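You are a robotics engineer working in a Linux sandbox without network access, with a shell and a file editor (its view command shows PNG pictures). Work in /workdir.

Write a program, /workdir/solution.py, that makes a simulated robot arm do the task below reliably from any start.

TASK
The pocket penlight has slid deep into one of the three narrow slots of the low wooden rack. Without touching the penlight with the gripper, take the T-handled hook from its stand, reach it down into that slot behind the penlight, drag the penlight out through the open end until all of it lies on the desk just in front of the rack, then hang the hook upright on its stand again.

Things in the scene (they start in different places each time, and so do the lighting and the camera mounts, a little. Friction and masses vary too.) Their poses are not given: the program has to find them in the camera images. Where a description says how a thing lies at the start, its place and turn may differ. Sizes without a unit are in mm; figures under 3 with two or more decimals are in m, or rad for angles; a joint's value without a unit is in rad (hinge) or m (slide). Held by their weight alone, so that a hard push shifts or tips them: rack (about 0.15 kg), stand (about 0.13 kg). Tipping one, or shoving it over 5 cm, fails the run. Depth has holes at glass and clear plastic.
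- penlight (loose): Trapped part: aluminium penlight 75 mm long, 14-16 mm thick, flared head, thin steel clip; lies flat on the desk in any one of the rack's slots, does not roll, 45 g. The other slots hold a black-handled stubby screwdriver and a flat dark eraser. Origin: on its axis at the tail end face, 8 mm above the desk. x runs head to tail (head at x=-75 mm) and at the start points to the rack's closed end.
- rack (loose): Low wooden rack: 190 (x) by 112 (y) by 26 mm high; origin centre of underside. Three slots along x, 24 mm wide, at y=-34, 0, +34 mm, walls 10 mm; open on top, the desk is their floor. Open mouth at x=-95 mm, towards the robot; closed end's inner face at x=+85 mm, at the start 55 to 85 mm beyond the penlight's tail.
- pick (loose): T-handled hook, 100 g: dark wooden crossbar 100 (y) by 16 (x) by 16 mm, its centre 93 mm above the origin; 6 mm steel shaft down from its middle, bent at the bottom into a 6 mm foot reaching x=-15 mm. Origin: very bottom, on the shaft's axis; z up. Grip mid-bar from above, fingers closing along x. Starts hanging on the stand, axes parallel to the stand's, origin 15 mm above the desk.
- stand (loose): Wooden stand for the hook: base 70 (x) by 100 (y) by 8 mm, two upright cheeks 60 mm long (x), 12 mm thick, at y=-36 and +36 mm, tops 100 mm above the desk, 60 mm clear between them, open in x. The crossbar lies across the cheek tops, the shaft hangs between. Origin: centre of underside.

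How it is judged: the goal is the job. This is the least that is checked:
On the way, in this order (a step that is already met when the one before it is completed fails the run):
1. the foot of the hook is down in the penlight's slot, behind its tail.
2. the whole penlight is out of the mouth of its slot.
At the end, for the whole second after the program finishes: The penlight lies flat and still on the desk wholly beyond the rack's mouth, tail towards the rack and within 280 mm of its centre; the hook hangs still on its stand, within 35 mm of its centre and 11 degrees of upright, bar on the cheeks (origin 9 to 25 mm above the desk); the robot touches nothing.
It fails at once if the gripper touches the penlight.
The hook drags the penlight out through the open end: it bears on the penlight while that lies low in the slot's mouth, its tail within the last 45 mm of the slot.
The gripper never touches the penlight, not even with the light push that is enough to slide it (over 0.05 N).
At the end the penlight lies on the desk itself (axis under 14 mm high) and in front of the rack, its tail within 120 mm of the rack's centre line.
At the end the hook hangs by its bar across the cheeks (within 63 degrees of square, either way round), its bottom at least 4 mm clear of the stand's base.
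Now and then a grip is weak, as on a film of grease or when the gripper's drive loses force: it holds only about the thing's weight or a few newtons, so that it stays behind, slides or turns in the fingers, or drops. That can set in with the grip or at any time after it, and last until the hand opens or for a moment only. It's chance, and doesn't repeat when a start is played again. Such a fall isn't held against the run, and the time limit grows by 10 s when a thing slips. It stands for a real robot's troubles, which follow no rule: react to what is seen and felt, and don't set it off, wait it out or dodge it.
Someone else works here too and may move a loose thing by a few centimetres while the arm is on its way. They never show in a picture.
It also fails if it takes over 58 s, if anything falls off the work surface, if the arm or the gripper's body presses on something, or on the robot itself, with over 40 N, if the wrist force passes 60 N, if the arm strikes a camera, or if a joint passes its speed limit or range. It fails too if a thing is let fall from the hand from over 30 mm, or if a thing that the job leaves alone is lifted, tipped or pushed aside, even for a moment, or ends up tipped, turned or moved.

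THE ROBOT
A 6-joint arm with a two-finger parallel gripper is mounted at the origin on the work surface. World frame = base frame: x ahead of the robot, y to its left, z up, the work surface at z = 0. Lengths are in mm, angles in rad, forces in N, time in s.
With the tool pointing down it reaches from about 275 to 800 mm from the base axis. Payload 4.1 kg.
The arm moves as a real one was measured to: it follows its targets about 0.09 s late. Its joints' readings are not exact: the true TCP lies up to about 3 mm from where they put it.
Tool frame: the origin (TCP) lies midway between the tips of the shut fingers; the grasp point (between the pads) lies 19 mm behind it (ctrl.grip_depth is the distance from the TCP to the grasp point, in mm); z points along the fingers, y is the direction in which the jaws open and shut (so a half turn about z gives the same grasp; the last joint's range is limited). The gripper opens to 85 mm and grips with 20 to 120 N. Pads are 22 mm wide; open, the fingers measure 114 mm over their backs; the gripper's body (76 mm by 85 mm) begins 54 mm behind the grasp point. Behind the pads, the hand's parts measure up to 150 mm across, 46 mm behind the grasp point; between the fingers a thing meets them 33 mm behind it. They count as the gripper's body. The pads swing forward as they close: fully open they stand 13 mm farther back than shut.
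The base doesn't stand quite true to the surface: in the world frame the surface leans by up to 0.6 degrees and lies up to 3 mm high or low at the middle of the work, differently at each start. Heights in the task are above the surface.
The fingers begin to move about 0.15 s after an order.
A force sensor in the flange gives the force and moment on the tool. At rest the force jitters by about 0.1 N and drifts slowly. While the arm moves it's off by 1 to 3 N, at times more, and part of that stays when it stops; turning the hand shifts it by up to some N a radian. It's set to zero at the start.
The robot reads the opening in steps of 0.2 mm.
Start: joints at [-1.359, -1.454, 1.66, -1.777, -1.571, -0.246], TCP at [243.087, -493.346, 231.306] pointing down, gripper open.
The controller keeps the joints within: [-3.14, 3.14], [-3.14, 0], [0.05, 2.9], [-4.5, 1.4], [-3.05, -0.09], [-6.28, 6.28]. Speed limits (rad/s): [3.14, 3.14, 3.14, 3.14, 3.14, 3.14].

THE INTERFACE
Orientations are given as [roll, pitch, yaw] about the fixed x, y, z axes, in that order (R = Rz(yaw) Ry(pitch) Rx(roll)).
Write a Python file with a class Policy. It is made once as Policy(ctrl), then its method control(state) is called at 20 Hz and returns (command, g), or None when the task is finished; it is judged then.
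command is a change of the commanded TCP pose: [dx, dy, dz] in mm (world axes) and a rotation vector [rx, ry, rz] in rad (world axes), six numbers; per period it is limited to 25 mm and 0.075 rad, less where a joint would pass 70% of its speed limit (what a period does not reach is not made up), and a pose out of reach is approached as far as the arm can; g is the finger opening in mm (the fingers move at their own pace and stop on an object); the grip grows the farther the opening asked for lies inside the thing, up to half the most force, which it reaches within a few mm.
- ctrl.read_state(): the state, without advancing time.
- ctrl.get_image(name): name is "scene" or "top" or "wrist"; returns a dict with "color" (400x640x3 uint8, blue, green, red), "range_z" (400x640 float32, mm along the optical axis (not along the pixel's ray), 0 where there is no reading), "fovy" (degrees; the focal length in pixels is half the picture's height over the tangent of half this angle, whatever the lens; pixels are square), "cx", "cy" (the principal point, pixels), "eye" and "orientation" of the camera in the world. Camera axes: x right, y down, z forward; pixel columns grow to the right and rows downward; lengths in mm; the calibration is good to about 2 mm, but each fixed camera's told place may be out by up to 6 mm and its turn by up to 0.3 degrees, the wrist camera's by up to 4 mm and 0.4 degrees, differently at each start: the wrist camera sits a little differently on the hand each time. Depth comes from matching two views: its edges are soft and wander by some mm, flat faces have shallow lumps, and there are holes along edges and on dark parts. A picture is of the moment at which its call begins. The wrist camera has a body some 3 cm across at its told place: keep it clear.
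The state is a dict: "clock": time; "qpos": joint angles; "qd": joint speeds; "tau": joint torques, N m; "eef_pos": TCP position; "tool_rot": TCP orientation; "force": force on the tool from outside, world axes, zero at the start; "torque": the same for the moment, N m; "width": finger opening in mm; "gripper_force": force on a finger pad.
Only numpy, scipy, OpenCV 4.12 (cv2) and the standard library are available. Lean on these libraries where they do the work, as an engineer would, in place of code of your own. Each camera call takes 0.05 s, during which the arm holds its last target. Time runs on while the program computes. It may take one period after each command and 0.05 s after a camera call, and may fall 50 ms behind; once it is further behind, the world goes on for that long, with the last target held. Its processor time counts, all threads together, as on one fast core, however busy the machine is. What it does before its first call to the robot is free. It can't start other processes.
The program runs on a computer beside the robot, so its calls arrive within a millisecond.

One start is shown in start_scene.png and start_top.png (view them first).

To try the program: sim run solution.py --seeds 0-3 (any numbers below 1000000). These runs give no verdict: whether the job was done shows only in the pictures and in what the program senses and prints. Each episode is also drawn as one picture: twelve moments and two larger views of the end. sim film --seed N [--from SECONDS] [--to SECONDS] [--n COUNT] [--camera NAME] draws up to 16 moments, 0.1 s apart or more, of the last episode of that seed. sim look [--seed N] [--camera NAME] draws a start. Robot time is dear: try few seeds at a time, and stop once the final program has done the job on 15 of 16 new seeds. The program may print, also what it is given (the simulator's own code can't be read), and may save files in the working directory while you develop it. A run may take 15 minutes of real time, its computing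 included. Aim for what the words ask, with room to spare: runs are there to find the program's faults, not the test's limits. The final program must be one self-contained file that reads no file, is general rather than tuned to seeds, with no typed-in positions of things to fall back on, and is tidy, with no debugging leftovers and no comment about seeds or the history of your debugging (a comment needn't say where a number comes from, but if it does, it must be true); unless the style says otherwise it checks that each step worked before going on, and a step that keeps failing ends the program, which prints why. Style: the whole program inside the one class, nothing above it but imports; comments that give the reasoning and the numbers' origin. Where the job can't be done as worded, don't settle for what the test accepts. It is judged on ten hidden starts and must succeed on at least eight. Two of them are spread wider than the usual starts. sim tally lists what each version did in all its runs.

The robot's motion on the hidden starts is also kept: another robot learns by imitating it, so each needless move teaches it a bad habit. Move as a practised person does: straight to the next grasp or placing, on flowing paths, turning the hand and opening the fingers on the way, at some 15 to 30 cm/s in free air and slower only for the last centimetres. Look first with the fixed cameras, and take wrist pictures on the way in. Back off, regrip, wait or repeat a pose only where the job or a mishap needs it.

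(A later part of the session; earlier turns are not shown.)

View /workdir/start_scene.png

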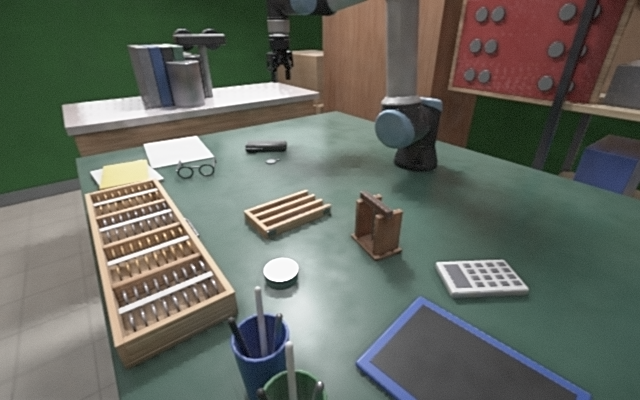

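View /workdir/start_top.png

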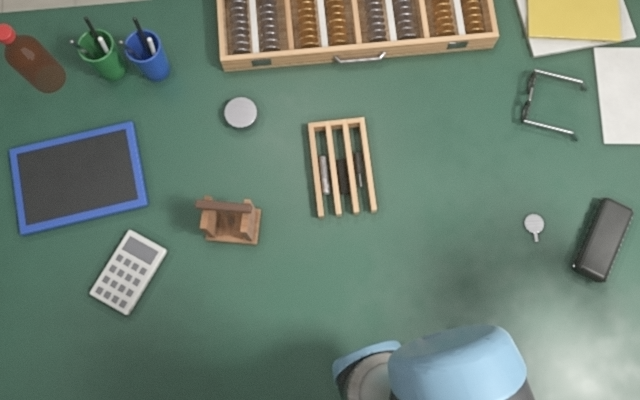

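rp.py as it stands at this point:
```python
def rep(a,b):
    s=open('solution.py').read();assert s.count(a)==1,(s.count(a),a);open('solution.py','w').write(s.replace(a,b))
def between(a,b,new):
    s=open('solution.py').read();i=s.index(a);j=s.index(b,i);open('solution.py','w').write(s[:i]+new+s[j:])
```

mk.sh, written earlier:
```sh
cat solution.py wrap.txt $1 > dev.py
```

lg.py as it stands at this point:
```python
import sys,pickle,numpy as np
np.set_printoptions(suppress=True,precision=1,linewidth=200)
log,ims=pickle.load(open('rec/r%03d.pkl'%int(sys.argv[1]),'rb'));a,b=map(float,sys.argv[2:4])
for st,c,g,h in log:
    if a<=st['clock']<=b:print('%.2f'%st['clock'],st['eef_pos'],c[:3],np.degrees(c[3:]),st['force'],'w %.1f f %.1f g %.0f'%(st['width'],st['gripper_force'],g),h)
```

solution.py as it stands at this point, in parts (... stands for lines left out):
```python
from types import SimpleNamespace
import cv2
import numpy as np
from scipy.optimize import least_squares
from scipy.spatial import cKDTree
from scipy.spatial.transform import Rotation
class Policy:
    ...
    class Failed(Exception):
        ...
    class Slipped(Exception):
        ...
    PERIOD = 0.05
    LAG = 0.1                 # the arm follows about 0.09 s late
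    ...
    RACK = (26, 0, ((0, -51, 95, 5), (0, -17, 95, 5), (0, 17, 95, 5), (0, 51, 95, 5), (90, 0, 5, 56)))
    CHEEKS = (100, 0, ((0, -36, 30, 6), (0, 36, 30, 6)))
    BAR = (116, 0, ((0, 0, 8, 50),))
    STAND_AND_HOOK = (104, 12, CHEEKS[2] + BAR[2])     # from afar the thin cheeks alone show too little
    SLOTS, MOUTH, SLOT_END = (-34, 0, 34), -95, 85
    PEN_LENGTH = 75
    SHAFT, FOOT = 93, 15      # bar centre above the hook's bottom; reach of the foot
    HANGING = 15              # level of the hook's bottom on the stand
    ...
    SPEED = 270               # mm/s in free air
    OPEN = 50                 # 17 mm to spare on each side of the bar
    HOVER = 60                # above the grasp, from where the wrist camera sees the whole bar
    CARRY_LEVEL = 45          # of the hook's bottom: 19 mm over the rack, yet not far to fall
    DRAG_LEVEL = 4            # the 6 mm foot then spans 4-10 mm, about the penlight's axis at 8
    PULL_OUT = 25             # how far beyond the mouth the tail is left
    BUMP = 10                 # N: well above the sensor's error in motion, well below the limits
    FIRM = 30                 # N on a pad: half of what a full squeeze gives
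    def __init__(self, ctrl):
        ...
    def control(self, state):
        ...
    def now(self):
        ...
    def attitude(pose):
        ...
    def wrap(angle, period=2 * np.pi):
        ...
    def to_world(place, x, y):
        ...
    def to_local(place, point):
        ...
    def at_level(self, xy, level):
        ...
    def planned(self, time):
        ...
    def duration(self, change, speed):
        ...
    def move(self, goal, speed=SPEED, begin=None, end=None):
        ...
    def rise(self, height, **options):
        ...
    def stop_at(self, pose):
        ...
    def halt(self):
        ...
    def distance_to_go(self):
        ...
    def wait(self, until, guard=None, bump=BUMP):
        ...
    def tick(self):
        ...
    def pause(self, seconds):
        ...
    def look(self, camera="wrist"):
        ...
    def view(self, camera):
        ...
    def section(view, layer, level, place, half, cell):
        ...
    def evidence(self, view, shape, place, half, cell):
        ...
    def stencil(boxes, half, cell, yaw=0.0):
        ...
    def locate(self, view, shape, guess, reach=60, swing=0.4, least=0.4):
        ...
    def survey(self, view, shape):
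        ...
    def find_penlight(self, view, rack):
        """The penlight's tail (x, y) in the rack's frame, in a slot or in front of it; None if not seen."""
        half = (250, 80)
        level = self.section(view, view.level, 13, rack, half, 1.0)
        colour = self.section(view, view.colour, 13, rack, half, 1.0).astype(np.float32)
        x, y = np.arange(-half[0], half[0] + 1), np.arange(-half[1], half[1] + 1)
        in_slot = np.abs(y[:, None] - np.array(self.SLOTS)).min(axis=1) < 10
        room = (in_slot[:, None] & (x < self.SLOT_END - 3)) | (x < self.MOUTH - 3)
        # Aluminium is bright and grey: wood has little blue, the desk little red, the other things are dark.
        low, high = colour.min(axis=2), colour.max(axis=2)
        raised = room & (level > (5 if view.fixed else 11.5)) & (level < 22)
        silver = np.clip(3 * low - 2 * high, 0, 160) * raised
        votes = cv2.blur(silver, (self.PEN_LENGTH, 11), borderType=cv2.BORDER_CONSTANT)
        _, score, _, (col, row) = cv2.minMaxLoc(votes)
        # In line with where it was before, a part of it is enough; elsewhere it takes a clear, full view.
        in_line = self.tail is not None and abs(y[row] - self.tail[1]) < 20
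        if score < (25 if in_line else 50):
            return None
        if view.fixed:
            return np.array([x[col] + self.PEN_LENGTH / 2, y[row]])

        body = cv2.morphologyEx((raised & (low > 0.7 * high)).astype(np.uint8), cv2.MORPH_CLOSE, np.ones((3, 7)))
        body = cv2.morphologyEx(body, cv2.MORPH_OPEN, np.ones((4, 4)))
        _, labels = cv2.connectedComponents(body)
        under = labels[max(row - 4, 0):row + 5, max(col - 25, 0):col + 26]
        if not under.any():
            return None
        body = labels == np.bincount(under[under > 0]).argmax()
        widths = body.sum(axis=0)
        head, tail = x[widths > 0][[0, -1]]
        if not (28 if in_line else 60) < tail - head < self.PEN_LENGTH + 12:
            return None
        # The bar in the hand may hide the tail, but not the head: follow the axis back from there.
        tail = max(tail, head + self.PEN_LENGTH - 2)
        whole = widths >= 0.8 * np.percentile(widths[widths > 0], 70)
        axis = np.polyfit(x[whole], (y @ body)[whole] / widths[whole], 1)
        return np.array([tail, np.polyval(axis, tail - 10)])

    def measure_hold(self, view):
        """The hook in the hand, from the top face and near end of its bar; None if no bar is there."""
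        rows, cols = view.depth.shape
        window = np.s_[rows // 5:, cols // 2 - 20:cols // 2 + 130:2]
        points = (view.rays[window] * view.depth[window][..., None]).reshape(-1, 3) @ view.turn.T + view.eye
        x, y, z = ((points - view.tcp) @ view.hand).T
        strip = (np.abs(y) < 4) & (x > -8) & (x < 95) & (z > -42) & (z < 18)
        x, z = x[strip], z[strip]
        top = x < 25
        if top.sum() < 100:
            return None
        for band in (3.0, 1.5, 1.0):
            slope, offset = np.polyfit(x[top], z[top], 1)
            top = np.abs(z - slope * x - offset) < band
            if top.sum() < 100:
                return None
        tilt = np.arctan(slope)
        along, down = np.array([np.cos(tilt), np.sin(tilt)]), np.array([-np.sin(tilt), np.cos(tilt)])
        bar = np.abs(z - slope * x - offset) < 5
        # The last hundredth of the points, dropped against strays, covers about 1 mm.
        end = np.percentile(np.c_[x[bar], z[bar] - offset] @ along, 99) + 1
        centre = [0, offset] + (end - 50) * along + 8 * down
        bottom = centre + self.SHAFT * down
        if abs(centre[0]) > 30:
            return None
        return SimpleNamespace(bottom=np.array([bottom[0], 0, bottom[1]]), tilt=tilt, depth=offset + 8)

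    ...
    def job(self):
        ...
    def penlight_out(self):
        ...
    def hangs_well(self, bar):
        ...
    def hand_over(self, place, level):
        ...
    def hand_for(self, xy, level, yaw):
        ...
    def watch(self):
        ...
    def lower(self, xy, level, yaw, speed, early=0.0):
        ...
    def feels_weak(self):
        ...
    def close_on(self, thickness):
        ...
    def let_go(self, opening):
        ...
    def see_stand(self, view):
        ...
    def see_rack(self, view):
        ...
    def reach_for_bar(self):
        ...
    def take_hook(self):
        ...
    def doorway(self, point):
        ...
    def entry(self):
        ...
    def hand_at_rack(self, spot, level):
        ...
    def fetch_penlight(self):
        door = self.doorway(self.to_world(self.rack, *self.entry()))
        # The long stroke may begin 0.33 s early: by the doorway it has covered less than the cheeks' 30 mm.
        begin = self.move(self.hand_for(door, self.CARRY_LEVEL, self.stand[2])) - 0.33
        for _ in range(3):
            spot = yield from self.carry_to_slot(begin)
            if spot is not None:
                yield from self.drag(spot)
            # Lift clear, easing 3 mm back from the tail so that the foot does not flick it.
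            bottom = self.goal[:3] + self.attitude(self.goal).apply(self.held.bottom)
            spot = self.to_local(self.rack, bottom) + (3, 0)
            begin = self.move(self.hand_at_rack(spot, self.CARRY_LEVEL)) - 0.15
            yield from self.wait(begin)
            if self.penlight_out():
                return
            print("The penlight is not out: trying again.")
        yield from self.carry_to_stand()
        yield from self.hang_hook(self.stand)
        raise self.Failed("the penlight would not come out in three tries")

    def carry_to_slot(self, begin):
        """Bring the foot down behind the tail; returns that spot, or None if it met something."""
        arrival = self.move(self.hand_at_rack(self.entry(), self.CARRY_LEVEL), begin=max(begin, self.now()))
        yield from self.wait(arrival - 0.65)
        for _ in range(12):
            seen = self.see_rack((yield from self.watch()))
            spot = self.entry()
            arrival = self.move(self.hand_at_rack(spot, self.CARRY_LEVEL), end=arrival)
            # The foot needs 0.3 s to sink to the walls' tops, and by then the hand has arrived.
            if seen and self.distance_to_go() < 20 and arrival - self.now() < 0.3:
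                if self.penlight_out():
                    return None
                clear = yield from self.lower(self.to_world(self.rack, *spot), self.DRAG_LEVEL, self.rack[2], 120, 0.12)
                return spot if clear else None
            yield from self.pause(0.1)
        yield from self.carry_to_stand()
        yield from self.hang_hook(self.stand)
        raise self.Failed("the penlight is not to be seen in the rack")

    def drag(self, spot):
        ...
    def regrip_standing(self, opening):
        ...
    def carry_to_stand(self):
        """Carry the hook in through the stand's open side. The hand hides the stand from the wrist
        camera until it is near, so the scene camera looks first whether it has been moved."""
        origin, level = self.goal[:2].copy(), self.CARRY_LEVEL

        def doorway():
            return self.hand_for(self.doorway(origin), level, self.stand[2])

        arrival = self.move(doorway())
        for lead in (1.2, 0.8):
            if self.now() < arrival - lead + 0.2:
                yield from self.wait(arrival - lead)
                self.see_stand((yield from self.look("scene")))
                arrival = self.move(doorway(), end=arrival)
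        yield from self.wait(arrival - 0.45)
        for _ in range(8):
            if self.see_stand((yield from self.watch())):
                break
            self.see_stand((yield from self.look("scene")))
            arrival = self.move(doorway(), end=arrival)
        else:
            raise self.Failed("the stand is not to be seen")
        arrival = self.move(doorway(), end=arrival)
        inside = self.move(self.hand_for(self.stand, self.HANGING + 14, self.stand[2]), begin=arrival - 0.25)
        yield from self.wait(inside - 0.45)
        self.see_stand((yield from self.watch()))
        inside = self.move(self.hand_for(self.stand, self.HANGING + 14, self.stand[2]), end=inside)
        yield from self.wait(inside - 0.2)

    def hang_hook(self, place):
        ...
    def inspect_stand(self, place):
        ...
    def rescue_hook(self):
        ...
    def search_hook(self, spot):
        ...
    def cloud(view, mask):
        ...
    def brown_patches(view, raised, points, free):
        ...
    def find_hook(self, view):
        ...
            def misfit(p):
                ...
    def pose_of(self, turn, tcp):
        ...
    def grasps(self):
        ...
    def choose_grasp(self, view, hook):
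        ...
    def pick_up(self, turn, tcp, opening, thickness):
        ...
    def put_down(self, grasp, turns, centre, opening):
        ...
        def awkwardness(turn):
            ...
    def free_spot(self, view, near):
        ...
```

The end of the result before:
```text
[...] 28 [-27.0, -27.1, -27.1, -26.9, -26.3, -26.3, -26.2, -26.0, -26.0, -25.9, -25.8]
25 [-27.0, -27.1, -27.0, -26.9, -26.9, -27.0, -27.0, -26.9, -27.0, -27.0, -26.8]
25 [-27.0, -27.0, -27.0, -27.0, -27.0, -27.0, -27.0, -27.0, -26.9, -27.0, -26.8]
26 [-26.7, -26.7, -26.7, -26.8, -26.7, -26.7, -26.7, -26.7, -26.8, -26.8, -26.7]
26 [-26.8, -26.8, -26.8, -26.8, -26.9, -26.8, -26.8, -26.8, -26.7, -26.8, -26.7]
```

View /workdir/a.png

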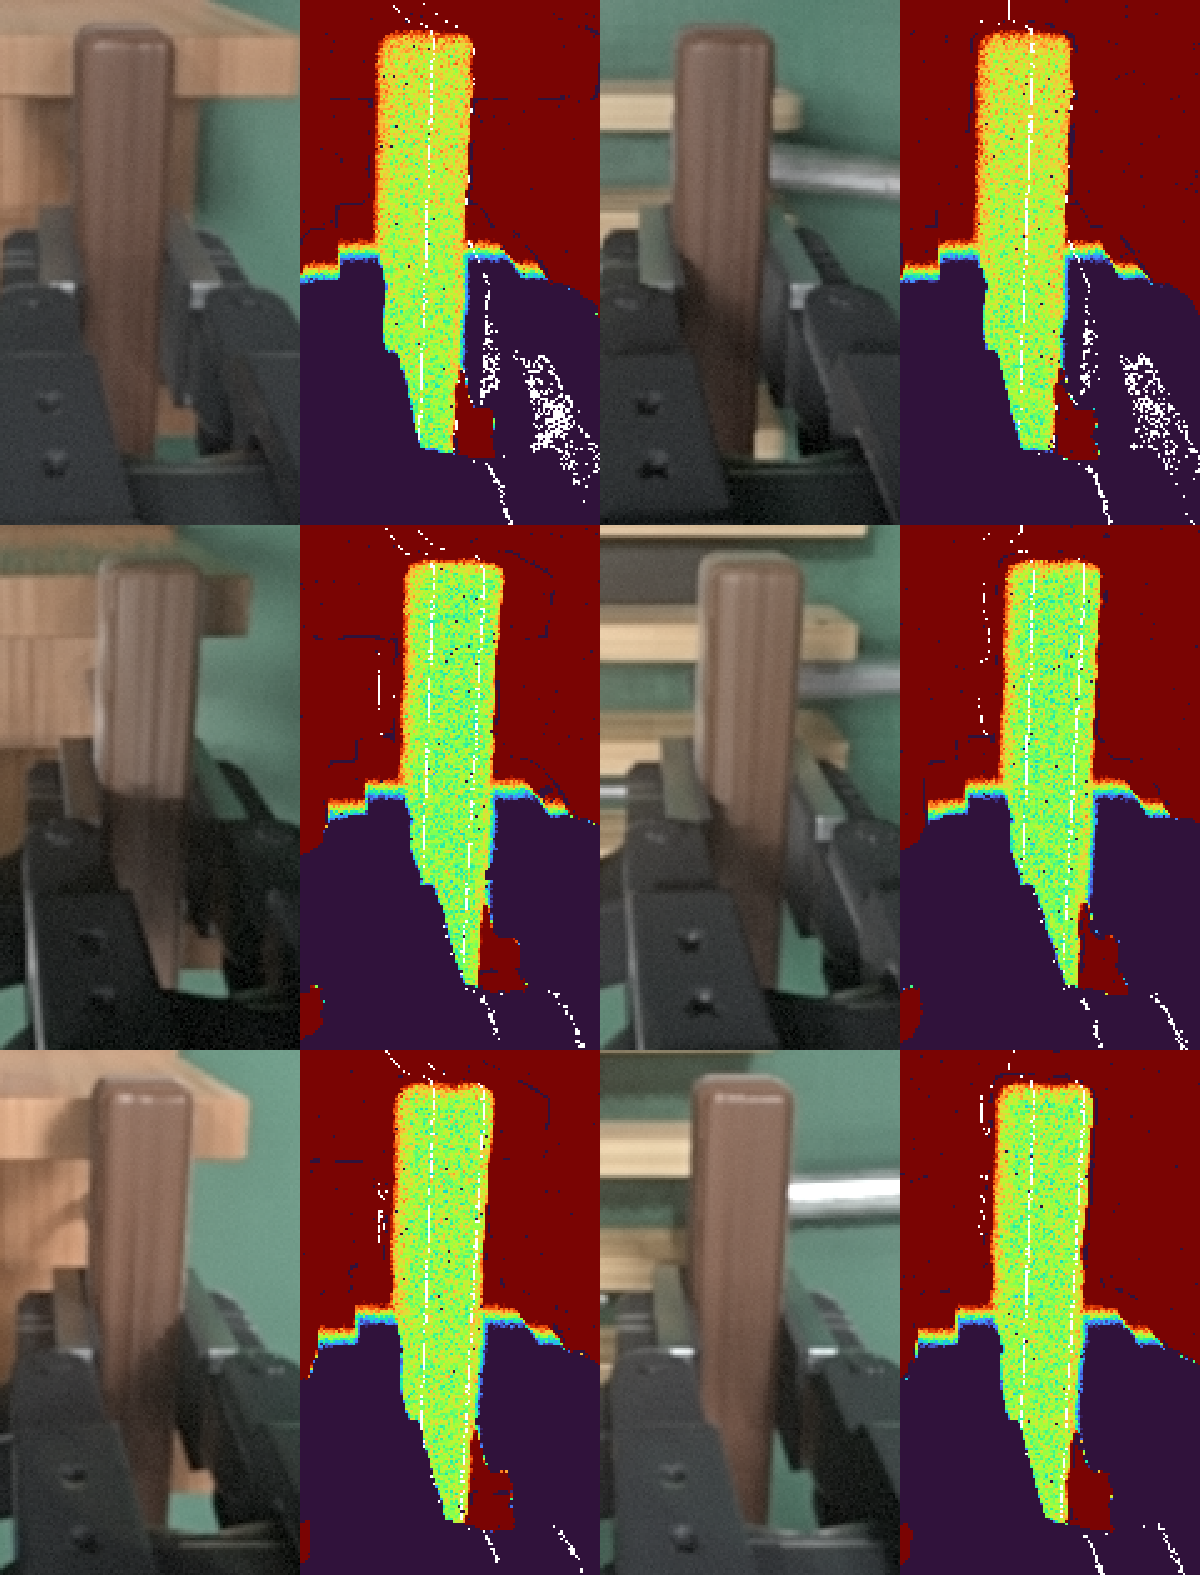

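```bash
cd /workdir; cat > ed.py <<'E'
from rp import *
between("        strip = (np.abs(y) < 4)","        if top.sum() < 100:\n            return None\n        for band",'''        # Just beyond the pads, find the bar's middle line. The fingers centre the bar, so its offset is the
        # error of the camera's mount; keeping it cancels that error in all else the camera sees.
        probe = (x > 14) & (x < 24) & (z > -44) & (z < 18)
        if (probe & (np.abs(y) < 3)).sum() < 20:
            return None
        face = probe & (np.abs(y) < 14) & (np.abs(z - np.median(z[probe & (np.abs(y) < 3)])) < 3)
        middle = np.percentile(y[face], [3, 97]).mean()
        strip = (np.abs(y - middle) < 4) & (x > 0) & (x < 95) & (z > -50) & (z < 25)
        x, z = x[strip], z[strip]
        top = x < 25
''')
rep("np.array([bottom[0], 0, bottom[1]])","np.array([bottom[0], middle, bottom[1]])")
rep('''        room = (in_slot[:, None] & (x < self.SLOT_END - 3)) | (x < self.MOUTH - 3)
''','''        room = in_slot[:, None] & (x > self.MOUTH - 4) & (x < self.SLOT_END - 3)
        if self.tail is not None:       # before the rack only its own lane counts: the desk has other shiny things
            room |= (np.abs(y - self.tail[1]) < 35)[:, None] & (x < self.MOUTH - 3)
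''')
rep("self.rack[2], 120, 0.12)","self.rack[2], 120, 0.22)")
rep('''            begin = self.move(self.hand_at_rack(spot, self.CARRY_LEVEL)) - 0.15
''','''            begin = self.move(self.hand_at_rack(spot, self.CARRY_LEVEL)) - 0.27
''')
between("        for _ in range(8):\n            if self.see_stand","        arrival = self.move(doorway(), end=arrival)\n        inside",'''        for camera in ("wrist", "scene") * 3:
            if self.see_stand((yield from self.watch() if camera == "wrist" else self.look(camera))):
                break
        else:
            raise self.Failed("the stand is not to be seen")
''')
E
python3 ed.py; cat > t8.py <<'E'
exec(open('t1.py').read().split('for k in')[0])
for k in list(range(4,19))+list(range(23,33)):
    log,ims=pickle.load(open('rec/r%03d.pkl'%k,'rb'));p=Policy(c);r=[]
    for n,c.st,c.im in [i for i in ims if i[0]=='wrist' and 13<i[1]['width']<17][:13]:
        h=p.measure_hold(p.view(n));r.append([*h.bottom,h.tilt*57.3] if h else [np.nan]*4)
    print(k,np.mean(r,0),np.std(r,0))
E
python3 t8.py; cat solution.py
```

```text
4 [-1.42 -0.2  73.84  0.84] [0.15 0.21 0.04 0.08]
5 [-1.97 -2.75 74.05  1.05] [0.16 0.02 0.03 0.07]
6 [-1.21 -0.29 73.75  0.76] [0.14 0.03 0.04 0.07]
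7 [-0.77 -1.65 74.28  0.28] [0.13 0.14 0.05 0.08]
8 [-1.55 -0.18 73.79  0.9 ] [0.19 0.06 0.01 0.09]
9 [-1.23 -0.31 73.68  0.85] [0.1  0.   0.   0.05]
10 [-1.93 -2.76 74.01  1.11] [0.12 0.02 0.05 0.06]
11 [-1.49 -1.74 74.27  0.3 ] [0.12 0.07 0.03 0.05]
12 [-1.4  -1.73 74.25  0.33] [0.09 0.09 0.03 0.06]
13 [-1.2  -0.27 73.81  0.87] [0.24 0.22 0.05 0.09]
14 [-1.28 -0.31 73.73  0.77] [0.12 0.02 0.05 0.09]
15 [-0.98 -4.02 76.5   0.66] [0.23 0.16 7.82 0.08]
16 [-0.37 -2.79 75.71  0.28] [0.16 0.07 2.14 0.17]
17 [-1.2  -0.43 76.39  0.44] [0.24 0.14 7.82 0.06]
18 [-0.41  0.14 76.3  -0.02] [0.18 0.16 2.7  0.12]
23 [-1.31  0.36 74.85  0.27] [0.14 0.13 0.08 0.09]
24 [-1.62 -1.87 74.21  0.43] [0.25 0.05 0.03 0.08]
25 [-0.89 -0.4  73.92  0.31] [0.2  0.11 0.05 0.12]
26 [-0.55 -1.96 74.15  0.23] [0.12 0.03 0.02 0.06]
27 [-1.62 -1.74 74.15  0.82] [0.16 0.61 0.05 0.1 ]
28 [-1.67 -5.21 74.18  1.11] [0.11 0.04 0.05 0.06]
29 [-0.56 -1.39 74.3   0.19] [0.12 0.17 0.04 0.06]
30 [-0.68 -1.03 74.16  0.33] [0.2  0.03 0.05 0.09]
31 [ 0.65 -1.54 76.33 -0.7 ] [0.53 0.13 0.98 0.31]
32 [-0.82 -3.22 73.32  0.39] [0.11 0.23 0.05 0.07]
from types import SimpleNamespace

import cv2
import numpy as np
from scipy.optimize import least_squares
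from scipy.spatial import cKDTree
from scipy.spatial.transform import Rotation


class Policy:
    """Fetch the hook, drag the penlight out of its slot, hang the hook up again.

    The job is a generator that yields once per control period. It lays down overlapping
    strokes, whose sum is the commanded pose, so corners are rounded and a correction from a
    picture blends into the move under way. A hand pose is [x, y, z, yaw, pitch, roll], with
    pitch = roll = 0 for a hand pointing down; a thing's place on the desk is [x, y, yaw].
    Lengths are in mm, and a "level" is a height above the desk.
    """

    class Failed(Exception):
        """A step keeps failing: the program ends."""

    class Slipped(Exception):
        """The hook has left the fingers."""

    PERIOD = 0.05
    LAG = 0.1                 # the arm follows about 0.09 s late

    # Sizes from the task. A shape is a top face: (level, half its range of levels, boxes as x, y, half x, half y).
    RACK = (26, 0, ((0, -51, 95, 5), (0, -17, 95, 5), (0, 17, 95, 5), (0, 51, 95, 5), (90, 0, 5, 56)))
    CHEEKS = (100, 0, ((0, -36, 30, 6), (0, 36, 30, 6)))
    BAR = (116, 0, ((0, 0, 8, 50),))
    STAND_AND_HOOK = (104, 12, CHEEKS[2] + BAR[2])     # from afar the thin cheeks alone show too little
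    SLOTS, MOUTH, SLOT_END = (-34, 0, 34), -95, 85
    PEN_LENGTH = 75
    SHAFT, FOOT = 93, 15      # bar centre above the hook's bottom; reach of the foot
    HANGING = 15              # level of the hook's bottom on the stand

    # Choices.
    SPEED = 270               # mm/s in free air
    OPEN = 50                 # 17 mm to spare on each side of the bar
    HOVER = 60                # above the grasp, from where the wrist camera sees the whole bar
    CARRY_LEVEL = 45          # of the hook's bottom: 19 mm over the rack, yet not far to fall
    DRAG_LEVEL = 4            # the 6 mm foot then spans 4-10 mm, about the penlight's axis at 8
    PULL_OUT = 25             # how far beyond the mouth the tail is left
    BUMP = 10                 # N: well above the sensor's error in motion, well below the limits
    FIRM = 30                 # N on a pad: half of what a full squeeze gives

    def __init__(self, ctrl):
        cv2.setNumThreads(1)
        self.ctrl = ctrl
        self.rays = {}
        self.strokes = []
        self.start = self.goal = self.sent = None
        self.picture_due = False
        self.fingers = 85.0
        self.desk = np.zeros(3)      # the desk is z = desk . (x, y, 1)
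        self.stand = self.rack = None
        self.tail = None             # the penlight's tail in the rack's frame
        self.held = None             # the hook's bottom, tilt and depth in the hand
        self.gripped = 0.0           # thickness of what the fingers should be holding
        self.script = self.job()

    # ------------------------------------------------------------------ motion

    def control(self, state):
        self.state = state
        if self.sent is None:
            self.start = np.r_[state["eef_pos"], state["tool_rot"][2], 0.0, 0.0]
            self.goal, self.sent = self.start.copy(), self.start.copy()
        try:
            next(self.script)
        except StopIteration:
            return None
        except self.Failed as why:
            print("Stopped:", why)
            return None
        # A picture holds the target for a period. Leading by half a period before it shares
        # the gap between two steps, which keeps the motion even.
        target = self.planned(self.now() + self.PERIOD * (1.5 if self.picture_due else 1.0))
        step = target - self.sent
        # Stay inside the limits per period (25 mm, 0.075 rad): what is cut off is not made up.
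        turn = self.attitude(target) * self.attitude(self.sent).inv()
        step /= max(1.0, np.linalg.norm(step[:3]) / 24.0, turn.magnitude() / 0.072)
        turn = self.attitude(self.sent + step) * self.attitude(self.sent).inv()
        self.sent = self.sent + step
        return np.r_[step[:3], turn.as_rotvec()], self.fingers

    def now(self):
        return self.ctrl.read_state()["clock"]

    @staticmethod
    def attitude(pose):
        return Rotation.from_euler("xyz", [np.pi + pose[5], pose[4], pose[3]])

    @staticmethod
    def wrap(angle, period=2 * np.pi):
        return (angle + period / 2) % period - period / 2

    @staticmethod
    def to_world(place, x, y):
        c, s = np.cos(place[2]), np.sin(place[2])
        return np.array([place[0] + c * x - s * y, place[1] + s * x + c * y])

    @staticmethod
    def to_local(place, point):
        c, s = np.cos(place[2]), np.sin(place[2])
        dx, dy = point[0] - place[0], point[1] - place[1]
        return np.array([c * dx + s * dy, c * dy - s * dx])

    def at_level(self, xy, level):
        return np.r_[xy[:2], self.desk @ [xy[0], xy[1], 1.0] + level]

    def planned(self, time):
        """Sum of the strokes; each has a half-cosine speed ramp at both ends and cruises between."""
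        pose = self.start.copy()
        for begin, span, change in self.strokes:
            ramp = min(0.6, span / 2)
            t = np.clip(time - begin, 0.0, span)
            near = min(t, span - t)
            run = near - ramp / 2 if near > ramp else (near - ramp / np.pi * np.sin(np.pi * near / ramp)) / 2
            share = run / (span - ramp)
            pose += change * (share if t <= span / 2 else 1 - share)
        return pose

    def duration(self, change, speed):
        """Time for a stroke at this peak speed and 1.1 rad/s; short ones accelerate at about 0.1 g."""
        length = np.linalg.norm(change[:3])
        cruise = max(length / speed, np.linalg.norm(change[3:]) / 1.1)
        return max(cruise + min(cruise, 0.6), np.sqrt(length / 160), 0.25)

    def move(self, goal, speed=SPEED, begin=None, end=None):
        """Add the stroke from the present goal to a new one; returns the time at which it ends."""
        begin = self.now() if begin is None else begin
        change = np.asarray(goal, float) - self.goal
        span = max(self.duration(change, speed), 0.0 if end is None else end - begin)
        self.strokes.append((begin, span, change))
        self.goal = self.goal + change
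        return begin + span

    def rise(self, height, **options):
        return self.move(self.goal + [0, 0, height, 0, 0, 0], **options)

    def stop_at(self, pose):
        self.start, self.goal, self.strokes = pose.copy(), pose.copy(), []

    def halt(self):
        """Drop all strokes and run out over a short braking distance."""
        now = self.now()
        velocity = (self.planned(now) - self.planned(now - 0.02)) / 0.02
        self.stop_at(self.sent)
        if np.linalg.norm(velocity[:2]) > 100:
            # The second half of a 0.4 s stroke, entered at its peak speed.
            change = velocity * 0.2
            self.start -= change / 2
            self.goal += change / 2
            self.strokes = [(now - 0.2, 0.4, change)]

    def distance_to_go(self):
        return np.linalg.norm(self.goal[:2] - self.state["eef_pos"][:2])

    def wait(self, until, guard=None, bump=BUMP):
        """Let the strokes run. With a guard force as the zero, stop at a bump and return False."""
        while self.now() < until - 1e-6:
            yield from self.tick()
            if guard is not None and np.linalg.norm(self.state["force"] - guard) > bump:
                self.stop_at(np.r_[self.state["eef_pos"], self.sent[3:]])
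                return False
        return True

    def tick(self):
        yield
        if self.state["width"] < 0.5 * self.gripped:
            raise self.Slipped

    def pause(self, seconds):
        yield from self.wait(self.now() + seconds)

    # ------------------------------------------------------------------ seeing

    def look(self, camera="wrist"):
        self.picture_due = True
        try:
            yield from self.tick()
        finally:
            self.picture_due = False
        return self.view(camera)

    def view(self, camera):
        """Take a picture, fit the desk in it and give each pixel its level."""
        state = self.ctrl.read_state()
        image = self.ctrl.get_image(camera)
        depth = np.where(image["range_z"] > 0, image["range_z"], np.nan).astype(np.float32)
        rows, cols = depth.shape
        focal = rows / 2 / np.tan(np.radians(image["fovy"]) / 2)
        lens = np.array([[focal, 0, image["cx"]], [0, focal, image["cy"]], [0, 0, 1]])
        if camera not in self.rays:
            v, u = np.mgrid[:rows, :cols]
            self.rays[camera] = (np.dstack([u, v, np.ones_like(u)]) @ np.linalg.inv(lens).T).astype(np.float32)
        rays, eye = self.rays[camera], np.asarray(image["eye"], float)
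        turn = Rotation.from_euler("xyz", image["orientation"]).as_matrix()

        points = (rays[::8, ::8] * depth[::8, ::8, None]).reshape(-1, 3) @ turn.T + eye
        points = points[(np.abs(points[:, 2]) < 20) & (np.hypot(points[:, 0], points[:, 1]) < 800)]
        basis, desk = np.c_[points[:, :2], np.ones(len(points))], self.desk
        for band in (12, 6, 3, 2):
            flat = np.abs(basis @ desk - points[:, 2]) < band
            if flat.sum() > 100:
                desk = np.linalg.lstsq(basis[flat], points[flat, 2], rcond=None)[0]
        up = np.array([-desk[0], -desk[1], 1.0])
        level = rays @ (turn.T @ up).astype(np.float32) * depth + np.float32(eye @ up - desk[2])
        return SimpleNamespace(
            colour=image["color"], depth=depth, rays=rays, level=level, desk=desk, eye=eye, turn=turn,
            project=lens @ turn.T, tcp=np.asarray(state["eef_pos"]),
            hand=Rotation.from_euler("xyz", state["tool_rot"]).as_matrix(), camera=camera, fixed=camera != "wrist")

    @staticmethod
    def section(view, layer, level, place, half, cell):
        """Resample a picture layer on the plane at this level: columns along the place's x, rows along its y."""
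        c, s = np.cos(place[2]), np.sin(place[2])
        nx, ny = int(half[0] / cell), int(half[1] / cell)
        to_desk = np.array([[c, -s, place[0]], [s, c, place[1]], [0, 0, 1]]) @ [
            [cell, 0, -nx * cell], [0, cell, -ny * cell], [0, 0, 1]]
        to_space = np.array([[1, 0, 0], [0, 1, 0], view.desk + [0, 0, level]]) - np.outer(view.eye, [0, 0, 1])
        return cv2.warpPerspective(layer, view.project @ to_space @ to_desk, (2 * nx + 1, 2 * ny + 1),
                                   flags=cv2.INTER_NEAREST | cv2.WARP_INVERSE_MAP,
                                   borderValue=np.nan if layer.ndim == 2 else 0)

    def evidence(self, view, shape, place, half, cell):
        """Cells where a face is seen at the shape's level, and where the camera sees past it. The rest is hidden."""
        level, spread, _ = shape
        band = spread + (8 if view.camera == "top" else 3.5)      # depth from over a metre away is much softer
        error = self.section(view, view.level, level, place, half, cell) - level
        return (np.abs(error) <= band).astype(np.float32), (error < -band).astype(np.float32)

    @staticmethod
    def stencil(boxes, half, cell, yaw=0.0):
        """The boxes drawn on a grid, with edges one cell soft."""
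        nx, ny = int(half[0] / cell), int(half[1] / cell)
        v, u = (np.mgrid[-ny:ny + 1, -nx:nx + 1] * cell).astype(np.float32)
        c, s = float(np.cos(yaw)), float(np.sin(yaw))
        x, y = c * u + s * v, c * v - s * u
        outside = np.min([np.maximum(np.abs(x - bx) - hx, np.abs(y - by) - hy) for bx, by, hx, hy in boxes], axis=0)
        return np.clip(0.5 - outside / cell, 0, 1).astype(np.float32)

    def locate(self, view, shape, guess, reach=60, swing=0.4, least=0.4):
        """Place of a shape near a guess, by template search and then ECC alignment; None if not seen."""
        boxes = shape[2]
        size = np.max([(abs(x) + hx, abs(y) + hy) for x, y, hx, hy in boxes], axis=0) + 12
        radius, cell = np.hypot(*size), 4.0
        face, past = self.evidence(view, shape, guess, (radius + reach,) * 2, cell)
        best, place = -1.0, None
        # Steps of about 8 mm at the shape's rim, which the alignment below pulls in.
        for yaw in np.linspace(-swing, swing, 2 * int(np.ceil(swing * radius / 10)) + 1):
            inside = self.stencil(boxes, (radius, radius), cell, yaw)
            rim = cv2.dilate(inside, np.ones((5, 5))) - inside
            votes = (cv2.matchTemplate(face, inside - 0.5 * rim, cv2.TM_CCORR)
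                     - 0.5 * cv2.matchTemplate(past, inside, cv2.TM_CCORR)) / inside.sum()
            _, score, _, peak = cv2.minMaxLoc(votes)
            if score > best:
                offset = (np.array(peak) - (votes.shape[0] - 1) / 2) * cell
                best, place = score, np.r_[self.to_world(guess, *offset), guess[2] + yaw]
        if best < least / 3:
            return None

        cell = 1.0
        face, past = self.evidence(view, shape, place, size, cell)
        model = self.stencil(boxes, size, cell)
        known = cv2.GaussianBlur(face + past, (0, 0), 2)
        seen = cv2.GaussianBlur(face, (0, 0), 2) / np.maximum(known, 1e-3)
        try:
            match, warp = cv2.findTransformECC(
                cv2.GaussianBlur(model, (0, 0), 2), seen, np.eye(2, 3, dtype=np.float32), cv2.MOTION_EUCLIDEAN,
                (cv2.TERM_CRITERIA_COUNT | cv2.TERM_CRITERIA_EPS, 15, 1e-4), (known > 0.6).astype(np.uint8), 1)
        except cv2.error:       # raised when nothing correlates
            return None
        covered = (cv2.warpAffine(model, warp, face.shape[::-1]) * face).sum() / model.sum()
        if match < (0.55 if view.fixed else 0.7) or covered < least:
< truncated lines 304-675 >
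...let go and see how it hangs."""
        # The order to open goes out as the stroke ends; the fingers' delay covers the arm's.
        yield from self.lower(place, self.HANGING + 1, place[2], 50)
        yield from self.let_go(self.OPEN)
        return (yield from self.inspect_stand(place))

    def inspect_stand(self, place):
        """Go to where the whole bar is in view; returns its place, or None if it is not on the cheeks."""
        level = self.HANGING + self.SHAFT - self.ctrl.grip_depth + self.HOVER
        up = self.move(self.hand_over(place, level))
        yield from self.wait(up - 0.1)
        view = yield from self.look()
        self.see_stand(view)
        yield from self.wait(up + self.LAG)
        return self.locate(view, self.BAR, self.stand, swing=0.6, least=0.6)

    # ------------------------------------------------------------------ a fallen hook

    def rescue_hook(self):
        """Find a hook that has left the fingers and get it back on the stand; returns its bar's place."""
        self.fingers, self.gripped, self.held = self.OPEN, 0.0, None
        spot = self.goal[:2].copy()
        for _ in range(4):
            bar, hook, view = yield from self.search_hook(spot)
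            if bar is not None:
                return bar
            kind, turn, tcp, opening = self.choose_grasp(view, hook)
            spot = hook.centre[:2]
            if not (yield from self.pick_up(turn, tcp, opening, 6 if kind == "shaft" else 16)):
                continue
            # The hand's pose in the hook's frame (origin at the bar's centre) stays as it is from here on.
            grasp = hook.turn.inv() * turn, hook.turn.inv().apply(self.state["eef_pos"] - hook.centre)
            yield from self.wait(self.rise(max(0.0, self.at_level(spot, 190)[2] - self.goal[2])) - 0.3)
            if kind == "arm":
                spot = self.free_spot(view, spot)
                # Flat, with the bar away from the robot: the best lie for a grasp on the shaft.
                flat = Rotation.from_euler("y", np.pi / 2)
                turns = flat, flat * Rotation.from_euler("z", np.pi)
                yield from self.put_down(grasp, turns, self.at_level(spot + (40, 0), 8 + 8), opening)
            else:
                # Held by the shaft, the hook hangs 10 mm towards the hand, whose knuckles must clear the cheeks.
                spot = self.to_world(self.stand, 10 if kind == "shaft" else 0, 0)
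                turns = [Rotation.from_euler("z", self.stand[2] + half) for half in (0, np.pi)]
                # Let go 5 mm high: the hook's pose in the hand is known only as well as the camera's mount.
                centre = self.at_level(spot, self.HANGING + self.SHAFT + 5)
                yield from self.put_down(grasp, turns, centre, 18 if kind == "shaft" else opening)
                self.fingers = self.OPEN
                bar = yield from self.inspect_stand(self.stand)
                if bar is not None:
                    return bar
        raise self.Failed("the fallen hook could not be put back on its stand")

    def search_hook(self, spot):
        """Look down from above a spot, then from beside it: (bar on the stand, hook lying elsewhere, picture)."""
        spots = [spot + offset for offset in ((0, 0), (0, 130), (0, -130))]
        for _ in range(6):
            if not spots:
                break
            spot = spots.pop(0)
            # The camera sits 67 mm along the hand's x; 250 mm up it has about 280 mm in view past the fingers.
            pose = self.hand_over((spot[0], spot[1] + 67, 0.0), 250)
            up = self.rise(pose[2] - self.goal[2])
            low = self.state["eef_pos"][2] < 140
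            arrival = self.move(pose, begin=self.now() + (0.4 if low else 0.0), end=up)
            yield from self.wait(arrival + self.LAG)
            view = self.view("wrist")
            self.desk = view.desk
            self.see_stand(view)
            yield
            self.see_rack(view)
            bar = self.locate(view, self.BAR, self.stand, swing=1.2, least=0.6)
            if bar is not None:
                return bar, None, view
            hook = self.find_hook(view)
            if hook is not None and np.linalg.norm(hook.centre[:2] - spot) < 110:
                return None, hook, view
            if hook is not None:
                spots.insert(0, hook.centre[:2])
        raise self.Failed("the fallen hook is not to be seen")

    @staticmethod
    def cloud(view, mask):
        return (view.rays[mask] * view.depth[mask][:, None]) @ view.turn.T + view.eye

    @staticmethod
    def brown_patches(view, raised, points, free):
        """The points of each large reddish-brown patch; a stricter hue parts the bar from pale wood it touches."""
        blue, green, red = view.colour[raised].astype(float).T
        for redness in (1.1, 1.15, 1.2):
            mask = np.zeros(raised.shape, np.uint8)
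            mask[raised] = free & (red > redness * green) & (red > 1.15 * blue) & (blue > 0.45 * red)
            for operation in (cv2.MORPH_CLOSE, cv2.MORPH_OPEN):
                mask = cv2.morphologyEx(mask, operation, np.ones((3, 3)))
            _, labels, stats, _ = cv2.connectedComponentsWithStats(mask)
            for label in 1 + np.argsort(-stats[1:, cv2.CC_STAT_AREA])[:6]:
                patch = points[(labels[raised] == label) & free]
                if len(patch) >= 150:
                    yield patch

    def find_hook(self, view):
        """The centre of the bar and the turn of a hook lying anyhow, from its brown bar and its shaft."""
        raised = (view.level > 2.5) & (view.level < 135)
        points, level = self.cloud(view, raised), view.level[raised]
        x, y = self.to_local(self.rack, points.T)
        known = (np.abs(x) < 99) & (np.abs(y) < 60) & (level < 29)
        x, y = np.abs(self.to_local(self.stand, points.T))
        known |= ((x < 39) & (y < 54) & (level < 12)) | ((x < 34) & (np.abs(y - 36) < 10) & (level < 103))
        for bar in self.brown_patches(view, raised, points, ~known):
            axes = np.linalg.svd(bar - bar.mean(axis=0), full_matrices=False)[2]
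            low, high = np.percentile(bar @ axes.T, [1, 99], axis=0)
            if not (75 < high[0] - low[0] < 112 and high[1] - low[1] < 30):
                continue
            along, centre = axes[0], (low + high) / 2 @ axes
            centre += 5 * (centre - view.eye) / np.linalg.norm(centre - view.eye)   # only the near faces are seen

            # The shaft is the spoke from the bar's middle that has points along most of its length.
            near = points[~known & (np.abs((points - centre) @ along) < 12)]
            radial = (near - centre) @ axes[1:].T
            angles = np.arange(0, 2 * np.pi, 0.04)
            spokes = np.c_[np.cos(angles), np.sin(angles)]
            out, off = radial @ spokes.T, np.abs(radial @ (spokes[:, ::-1] * (1, -1)).T)
            on = (out > 16) & (out < self.SHAFT - 6) & (off < 4.5)
            support = [len(np.unique(out[on[:, k], k] // 4)) + 1e-3 * on[:, k].sum() for k in range(len(angles))]
            best = int(np.argmax(support))
            up = -spokes[best] @ axes[1:]
            if support[best] < 3:
                continue
            turn = Rotation.from_matrix(np.c_[np.cross(along, up), along, up])
            bar, shaft = bar[::max(1, len(bar) // 400)], near[on[:, best]]

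            def misfit(p):
                inverse = (Rotation.from_rotvec(p[3:]) * turn).inv()
                box = np.abs(inverse.apply(bar - centre - p[:3])) - (8, 50, 8)
                rod = inverse.apply(shaft - centre - p[:3])
                return np.r_[box.max(axis=1), np.hypot(rod[:, 0], rod[:, 1]) - 3]

            fit = least_squares(misfit, np.zeros(6), loss="soft_l1", x_scale=[1, 1, 1, .02, .02, .02], max_nfev=20)
            if np.median(np.abs(fit.fun)) < 1.5:
                return SimpleNamespace(centre=centre + fit.x[:3], turn=Rotation.from_rotvec(fit.x[3:]) * turn)
        return None

    def pose_of(self, turn, tcp):
        """As a hand pose, with the yaw within half a turn of the usual one, which the last joint allows."""
        roll, pitch, yaw = turn.as_euler("xyz")
        return np.r_[tcp, self.wrap(yaw + np.pi / 2) - np.pi / 2, pitch, self.wrap(roll - np.pi)]

    def grasps(self):
        """Grasps in the hook's frame: (kind, cost, approach, closing axis, TCP from the bar's centre, opening)."""
        x, y, z = np.eye(3)
        for lean in (0.0, -0.35, 0.35, -0.55, 0.55):
            # The usual grasp, for a hook that stands on an end of its bar or leans on something.
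            approach = -np.cos(lean) * z + np.sin(lean) * y
            yield "bar", abs(lean), approach, x, 12 * approach, 40
        for side in (x, -x):
            # A flat hook is taken by the shaft, with the hand leaning over the bar, so that the quarter
            # turn that rights the hook leaves the hand pointing downwards still.
            for lean in (0.7, 0.5):
                for reach in (6, 0):
                    approach = -np.cos(lean) * side - np.sin(lean) * z
                    yield "shaft", 1.7 - lean - reach / 60, approach, y, -38 * z + reach * approach, 30
            # Failing those, an arm of the bar will do to move the hook to open desk.
            for offset in (24, -24, 38, -38):
                for lean in (0.0, -0.45, 0.45):
                    approach = -np.cos(lean) * side + np.sin(lean) * y
                    yield "arm", 3 + abs(offset) / 100 + abs(lean), approach, z, offset * y + 3 * approach, 36

    def choose_grasp(self, view, hook):
        """The best grasp that the arm can reach with the hand clear of all else that is seen."""
        points = self.cloud(view, (view.level > 5) & (view.level < 170))[::2]
        local = hook.turn.inv().apply(points - hook.centre)
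        own = (np.abs(local) < (13, 55, 13)).all(axis=1) | (
            (np.abs(local + (0, 0, 50)) < (22, 8, 50)).all(axis=1))
        points = points[~own & (np.linalg.norm(local, axis=1) < 280)]
        options = []
        for kind, cost, approach, closing, offset, opening in self.grasps():
            for jaw in (closing, -closing):
                turn = hook.turn * Rotation.from_matrix(np.c_[np.cross(jaw, approach), jaw, approach])
                tcp, axes = hook.centre + hook.turn.apply(offset), turn.as_matrix()
                tilt = np.arccos(-axes[2, 2])
                wrist = np.linalg.norm((tcp - 270 * axes[:, 2])[:2])      # the wrist is about 270 mm behind the TCP
                lowest = tcp[2] - 11 * abs(axes[2, 0]) - (opening / 2 + 7) * abs(axes[2, 1]) - self.at_level(tcp, 0)[2]
                if tilt > 0.9 or not 290 < wrist < 800 or lowest < -3:
                    continue
                x, y, z = ((points - tcp) @ axes).T
                # Fingers, knuckles, body and camera, each with some mm to spare and swept back along the approach.
                hits = (((np.abs(x) < 14) & (np.abs(y) < opening / 2 + 17) & (z < 2))
                        | ((np.abs(x) < 24) & (np.abs(y) < 75) & (z < -38))
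                        | ((np.abs(x) < 48) & (np.abs(y) < 55) & (z < -66))
                        | ((np.hypot(x - 67, y + 21) < 35) & (z < -110)))
                if hits.sum() <= 2:
                    swing = abs(self.pose_of(turn, tcp)[3] - self.goal[3])
                    options.append((cost + 1.5 * max(0.0, tilt - 0.7) + 0.05 * swing, kind, turn, tcp, opening))
        if not options:
            raise self.Failed("the fallen hook lies where the fingers cannot get at it")
        return min(options, key=lambda option: option[0])[1:]

    def pick_up(self, turn, tcp, opening, thickness):
        """Come in along the fingers, feel for the desk over the last mm, and grip; False if that missed."""
        approach = turn.apply([0, 0, 1])
        self.fingers = opening
        before = self.pose_of(turn, tcp - 70 * approach)
        arrival = self.move(np.r_[before[:2], max(before[2], self.at_level(tcp, 170)[2]), before[3:]])
        arrival = self.move(before, begin=max(self.now(), arrival - 0.4))
        arrival = self.move(self.pose_of(turn, tcp - 12 * approach), speed=120, begin=arrival - 0.3)
        yield from self.wait(arrival - 0.5)
        if (yield from self.wait(arrival + self.LAG, self.state["force"])):
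            # 4 mm past the mark, which is as far as the camera's mount may be out.
            arrival = self.move(self.pose_of(turn, tcp + 4 * approach), speed=12)
            if not (yield from self.wait(arrival + self.LAG, self.state["force"], 3.5)):
                yield from self.wait(self.rise(1.5))      # the pads swing forward about 1 mm as they close
            yield from self.close_on(0)
            # The round shaft sinks up to about 4 mm into the two pads.
            if -4.8 < self.state["width"] - thickness < 3 and not self.feels_weak():
                self.gripped = self.state["width"]
                return True
        yield from self.let_go(opening)
        yield from self.wait(self.move(before) - 0.2)
        return False

    def put_down(self, grasp, turns, centre, opening):
        """Lower the hook from above with its bar's centre at a point, let go and draw back along the fingers."""
        def awkwardness(turn):
            # Best is a hand that points down or back towards the robot, and then the least turning.
            hand = turn * grasp[0]
            pointing = hand.apply([0, 0, 1])
            return (pointing[0] + 2 * pointing[2]) + 0.1 * abs(self.pose_of(hand, centre)[3] + np.pi / 2)

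        turn = min(turns, key=awkwardness)
        pose = self.pose_of(turn * grasp[0], centre + turn.apply(grasp[1]))
        arrival = self.move(np.r_[pose[:2], max(pose[2] + 110, self.at_level(centre, 190)[2]), pose[3:]])
        arrival = self.move(pose + [0, 0, 15, 0, 0, 0], speed=170, begin=arrival - 0.25)
        yield from self.wait(arrival - 0.7)
        if (yield from self.wait(arrival - 0.1, self.state["force"])):
            yield from self.wait(self.move(pose, speed=25) + self.LAG, self.state["force"], 4)
        yield from self.let_go(opening)
        away = self.goal + np.r_[-70 * self.attitude(pose).apply([0, 0, 1]), 0, 0, 0]
        yield from self.wait(self.move(away) - 0.25)
        yield from self.wait(self.rise(max(0.0, self.at_level(centre, 160)[2] - away[2])) - 0.25)

    def free_spot(self, view, near):
        """Open desk within easy reach, out of the penlight's way."""
        things = [self.cloud(picture, (picture.level > 8) & (picture.level < 170))[::5, :2]
                  for picture in (self.first_look, view)]
        things.append([self.to_world(self.rack, x, y) for x in range(-220, -90, 20) for y in self.SLOTS])
        spots = np.mgrid[330:640:20, -350:400:20].reshape(2, -1).T.astype(float)
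        room = cKDTree(np.vstack(things)).query(spots)[0]
        return spots[np.argmax(np.minimum(room, 100) - 0.12 * np.linalg.norm(spots - near, axis=1))]
```

```bash
cd /workdir; cat > ed.py <<'E'
from rp import *
rep("            top = np.abs(z - slope * x - offset) < band\n","            top = (np.abs(z - slope * x - offset) < band) & (x < 42)      # short of the rounded end\n")
E
python3 ed.py
cat > mv.txt <<'E'
_W=Policy
class Policy(_W):
    # test harness: falsifies remembered places, as if the things had been moved
    def off(s):
        a=s.rng.uniform(0,6.28); return np.array([40*np.cos(a),40*np.sin(a),s.rng.uniform(-.15,.15)])
    def survey(s,v,shape):
        r=super().survey(v,shape); s.rng=getattr(s,'rng',np.random.default_rng(int(r[0]*100))); return r
    def take_hook(s):
        if not hasattr(s,'did'):
            s.did=1; a,b=s.off(),s.off(); print('stand off',a,'rack off',b); s.stand=s.stand+a; s.rack=s.rack+b
        yield from super().take_hook()
    def carry_to_stand(s):
        a=s.off(); print('true',s.stand,'off',a); s.stand=s.stand+a
        yield from super().carry_to_stand(); print('now',s.stand)
E
sh mk.sh mv.txt; sim run dev.py --seeds 22-25 | grep -v drawn
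(cat drop.txt; echo 'WHEN=[.55,.7,.85]') > d1.txt; sh mk.sh d1.txt; sim run dev.py --seeds 26-29| grep -v drawn
```

```text
seed 22: ran (16.12 s, 0.17 s of it while the program computed)
  peaks (forces smoothed over 0.04 s; joint_speed as a share of its limit): {'wrist_N': 4.12, 'joint_speed': 0.26}
  printed:
    stand off [-34.36  20.48  -0.01] rack off [-23.04 -32.7    0.09]
    true [488.32 335.44   0.4 ] off [36.8  15.68 -0.03]
    now [487.48 335.72   0.41]
    rec 35 t=14.8 min grip force 58 depth range -18.4 -18.2 | last pen ['10.37 pen [-118.    -33.77]']
seed 23: ran (15.21 s, 0.21 s of it while the program computed)
  peaks (forces smoothed over 0.04 s; joint_speed as a share of its limit): {'wrist_N': 4.13, 'joint_speed': 0.35}
  printed:
    stand off [-35.9   17.65  -0.03] rack off [  5.61 -39.6    0.14]
    true [415.28 346.91  -0.21] off [-21.71  33.59   0.04]
    now [415.9  346.97  -0.2 ]
    rec 33 t=13.9 min grip force 59 depth range -18.8 -18.6 | last pen ['10.02 pen [-120.      0.31]']
seed 24: ran (16.08 s, 0.13 s of it while the program computed)
  peaks (forces smoothed over 0.04 s; joint_speed as a share of its limit): {'wrist_N': 4.18, 'joint_speed': 0.27}
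  printed:
    stand off [ -6.17 -39.52   0.06] rack off [-19.43  34.97   0.11]
    true [528.72 311.02  -0.1 ] off [-23.3   32.51  -0.  ]
    now [529.53 310.71  -0.11]
    rec 36 t=14.8 min grip force 58 depth range -18.9 -18.8 | last pen ['10.33 pen [-114.    -37.23]']
seed 25: ran (15.21 s, 0.11 s of it while the program computed)
  peaks (forces smoothed over 0.04 s; joint_speed as a share of its limit): {'wrist_N': 4.24, 'joint_speed': 0.34}
  printed:
    stand off [-31.66 -24.45   0.11] rack off [-20.33 -34.45   0.  ]
    true [351.24 284.65   0.46] off [-26.63 -29.84  -0.1 ]
    now [350.57 285.27   0.46]
    rec 34 t=13.9 min grip force 58 depth range -19.1 -19.0 | last pen ['10.06 pen [-119.     32.01]']
4 run
seed 26: ran (15.54 s, 0.19 s of it while the program computed)
  peaks (forces smoothed over 0.04 s; joint_speed as a share of its limit): {'wrist_N': 3.33, 'joint_speed': 0.43}
  printed:
    drop at + 0.7 t=5.6
    The hook slipped out of the fingers.
    Stopped: the fallen hook is not to be seen
    rec 37 t=14.2 min grip force 0 depth range -18.7 -18.6 | last pen ['12.57 pen None']
seed 27: ran (31.48 s, 0.23 s of it while the program computed)
  peaks (forces smoothed over 0.04 s; joint_speed as a share of its limit): {'wrist_N': 6.29, 'joint_speed': 0.54}
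  printed:
    drop at + 0.85 t=5.3
    The hook slipped out of the fingers.
    grasp shaft 7.2
    rec 38 t=30.2 min grip force 0 depth range -19.0 -18.8 | last pen ['27.08 pen [-108.     -0.12]']
seed 28: ran (32.53 s, 0.18 s of it while the program computed)
  peaks (forces smoothed over 0.04 s; joint_speed as a share of its limit): {'wrist_N': 28.2, 'joint_speed': 0.52}
  printed:
    drop at + 0.7 t=5.7
    The hook slipped out of the fingers.
    grasp shaft 8.0
    rec 39 t=31.2 min grip force 0 depth range -19.2 -18.4 | last pen ['27.43 pen [-120.     36.03]']
seed 29: ran (54.28 s, 0.18 s of it while the program computed)
  peaks (forces smoothed over 0.04 s; joint_speed as a share of its limit): {'wrist_N': 4.6, 'joint_speed': 0.43}
  printed:
    drop at + 0.85 t=5.6
    The hook slipped out of the fingers.
    grasp arm 7.3
    The hook slipped out of the fingers.
    grasp arm 14.1
    grasp shaft 26.1
    rec 40 t=53.0 min grip force 0 depth range -19.2 -19.0 | last pen ['49.27 pen [-119.     31.95]']
4 run
```

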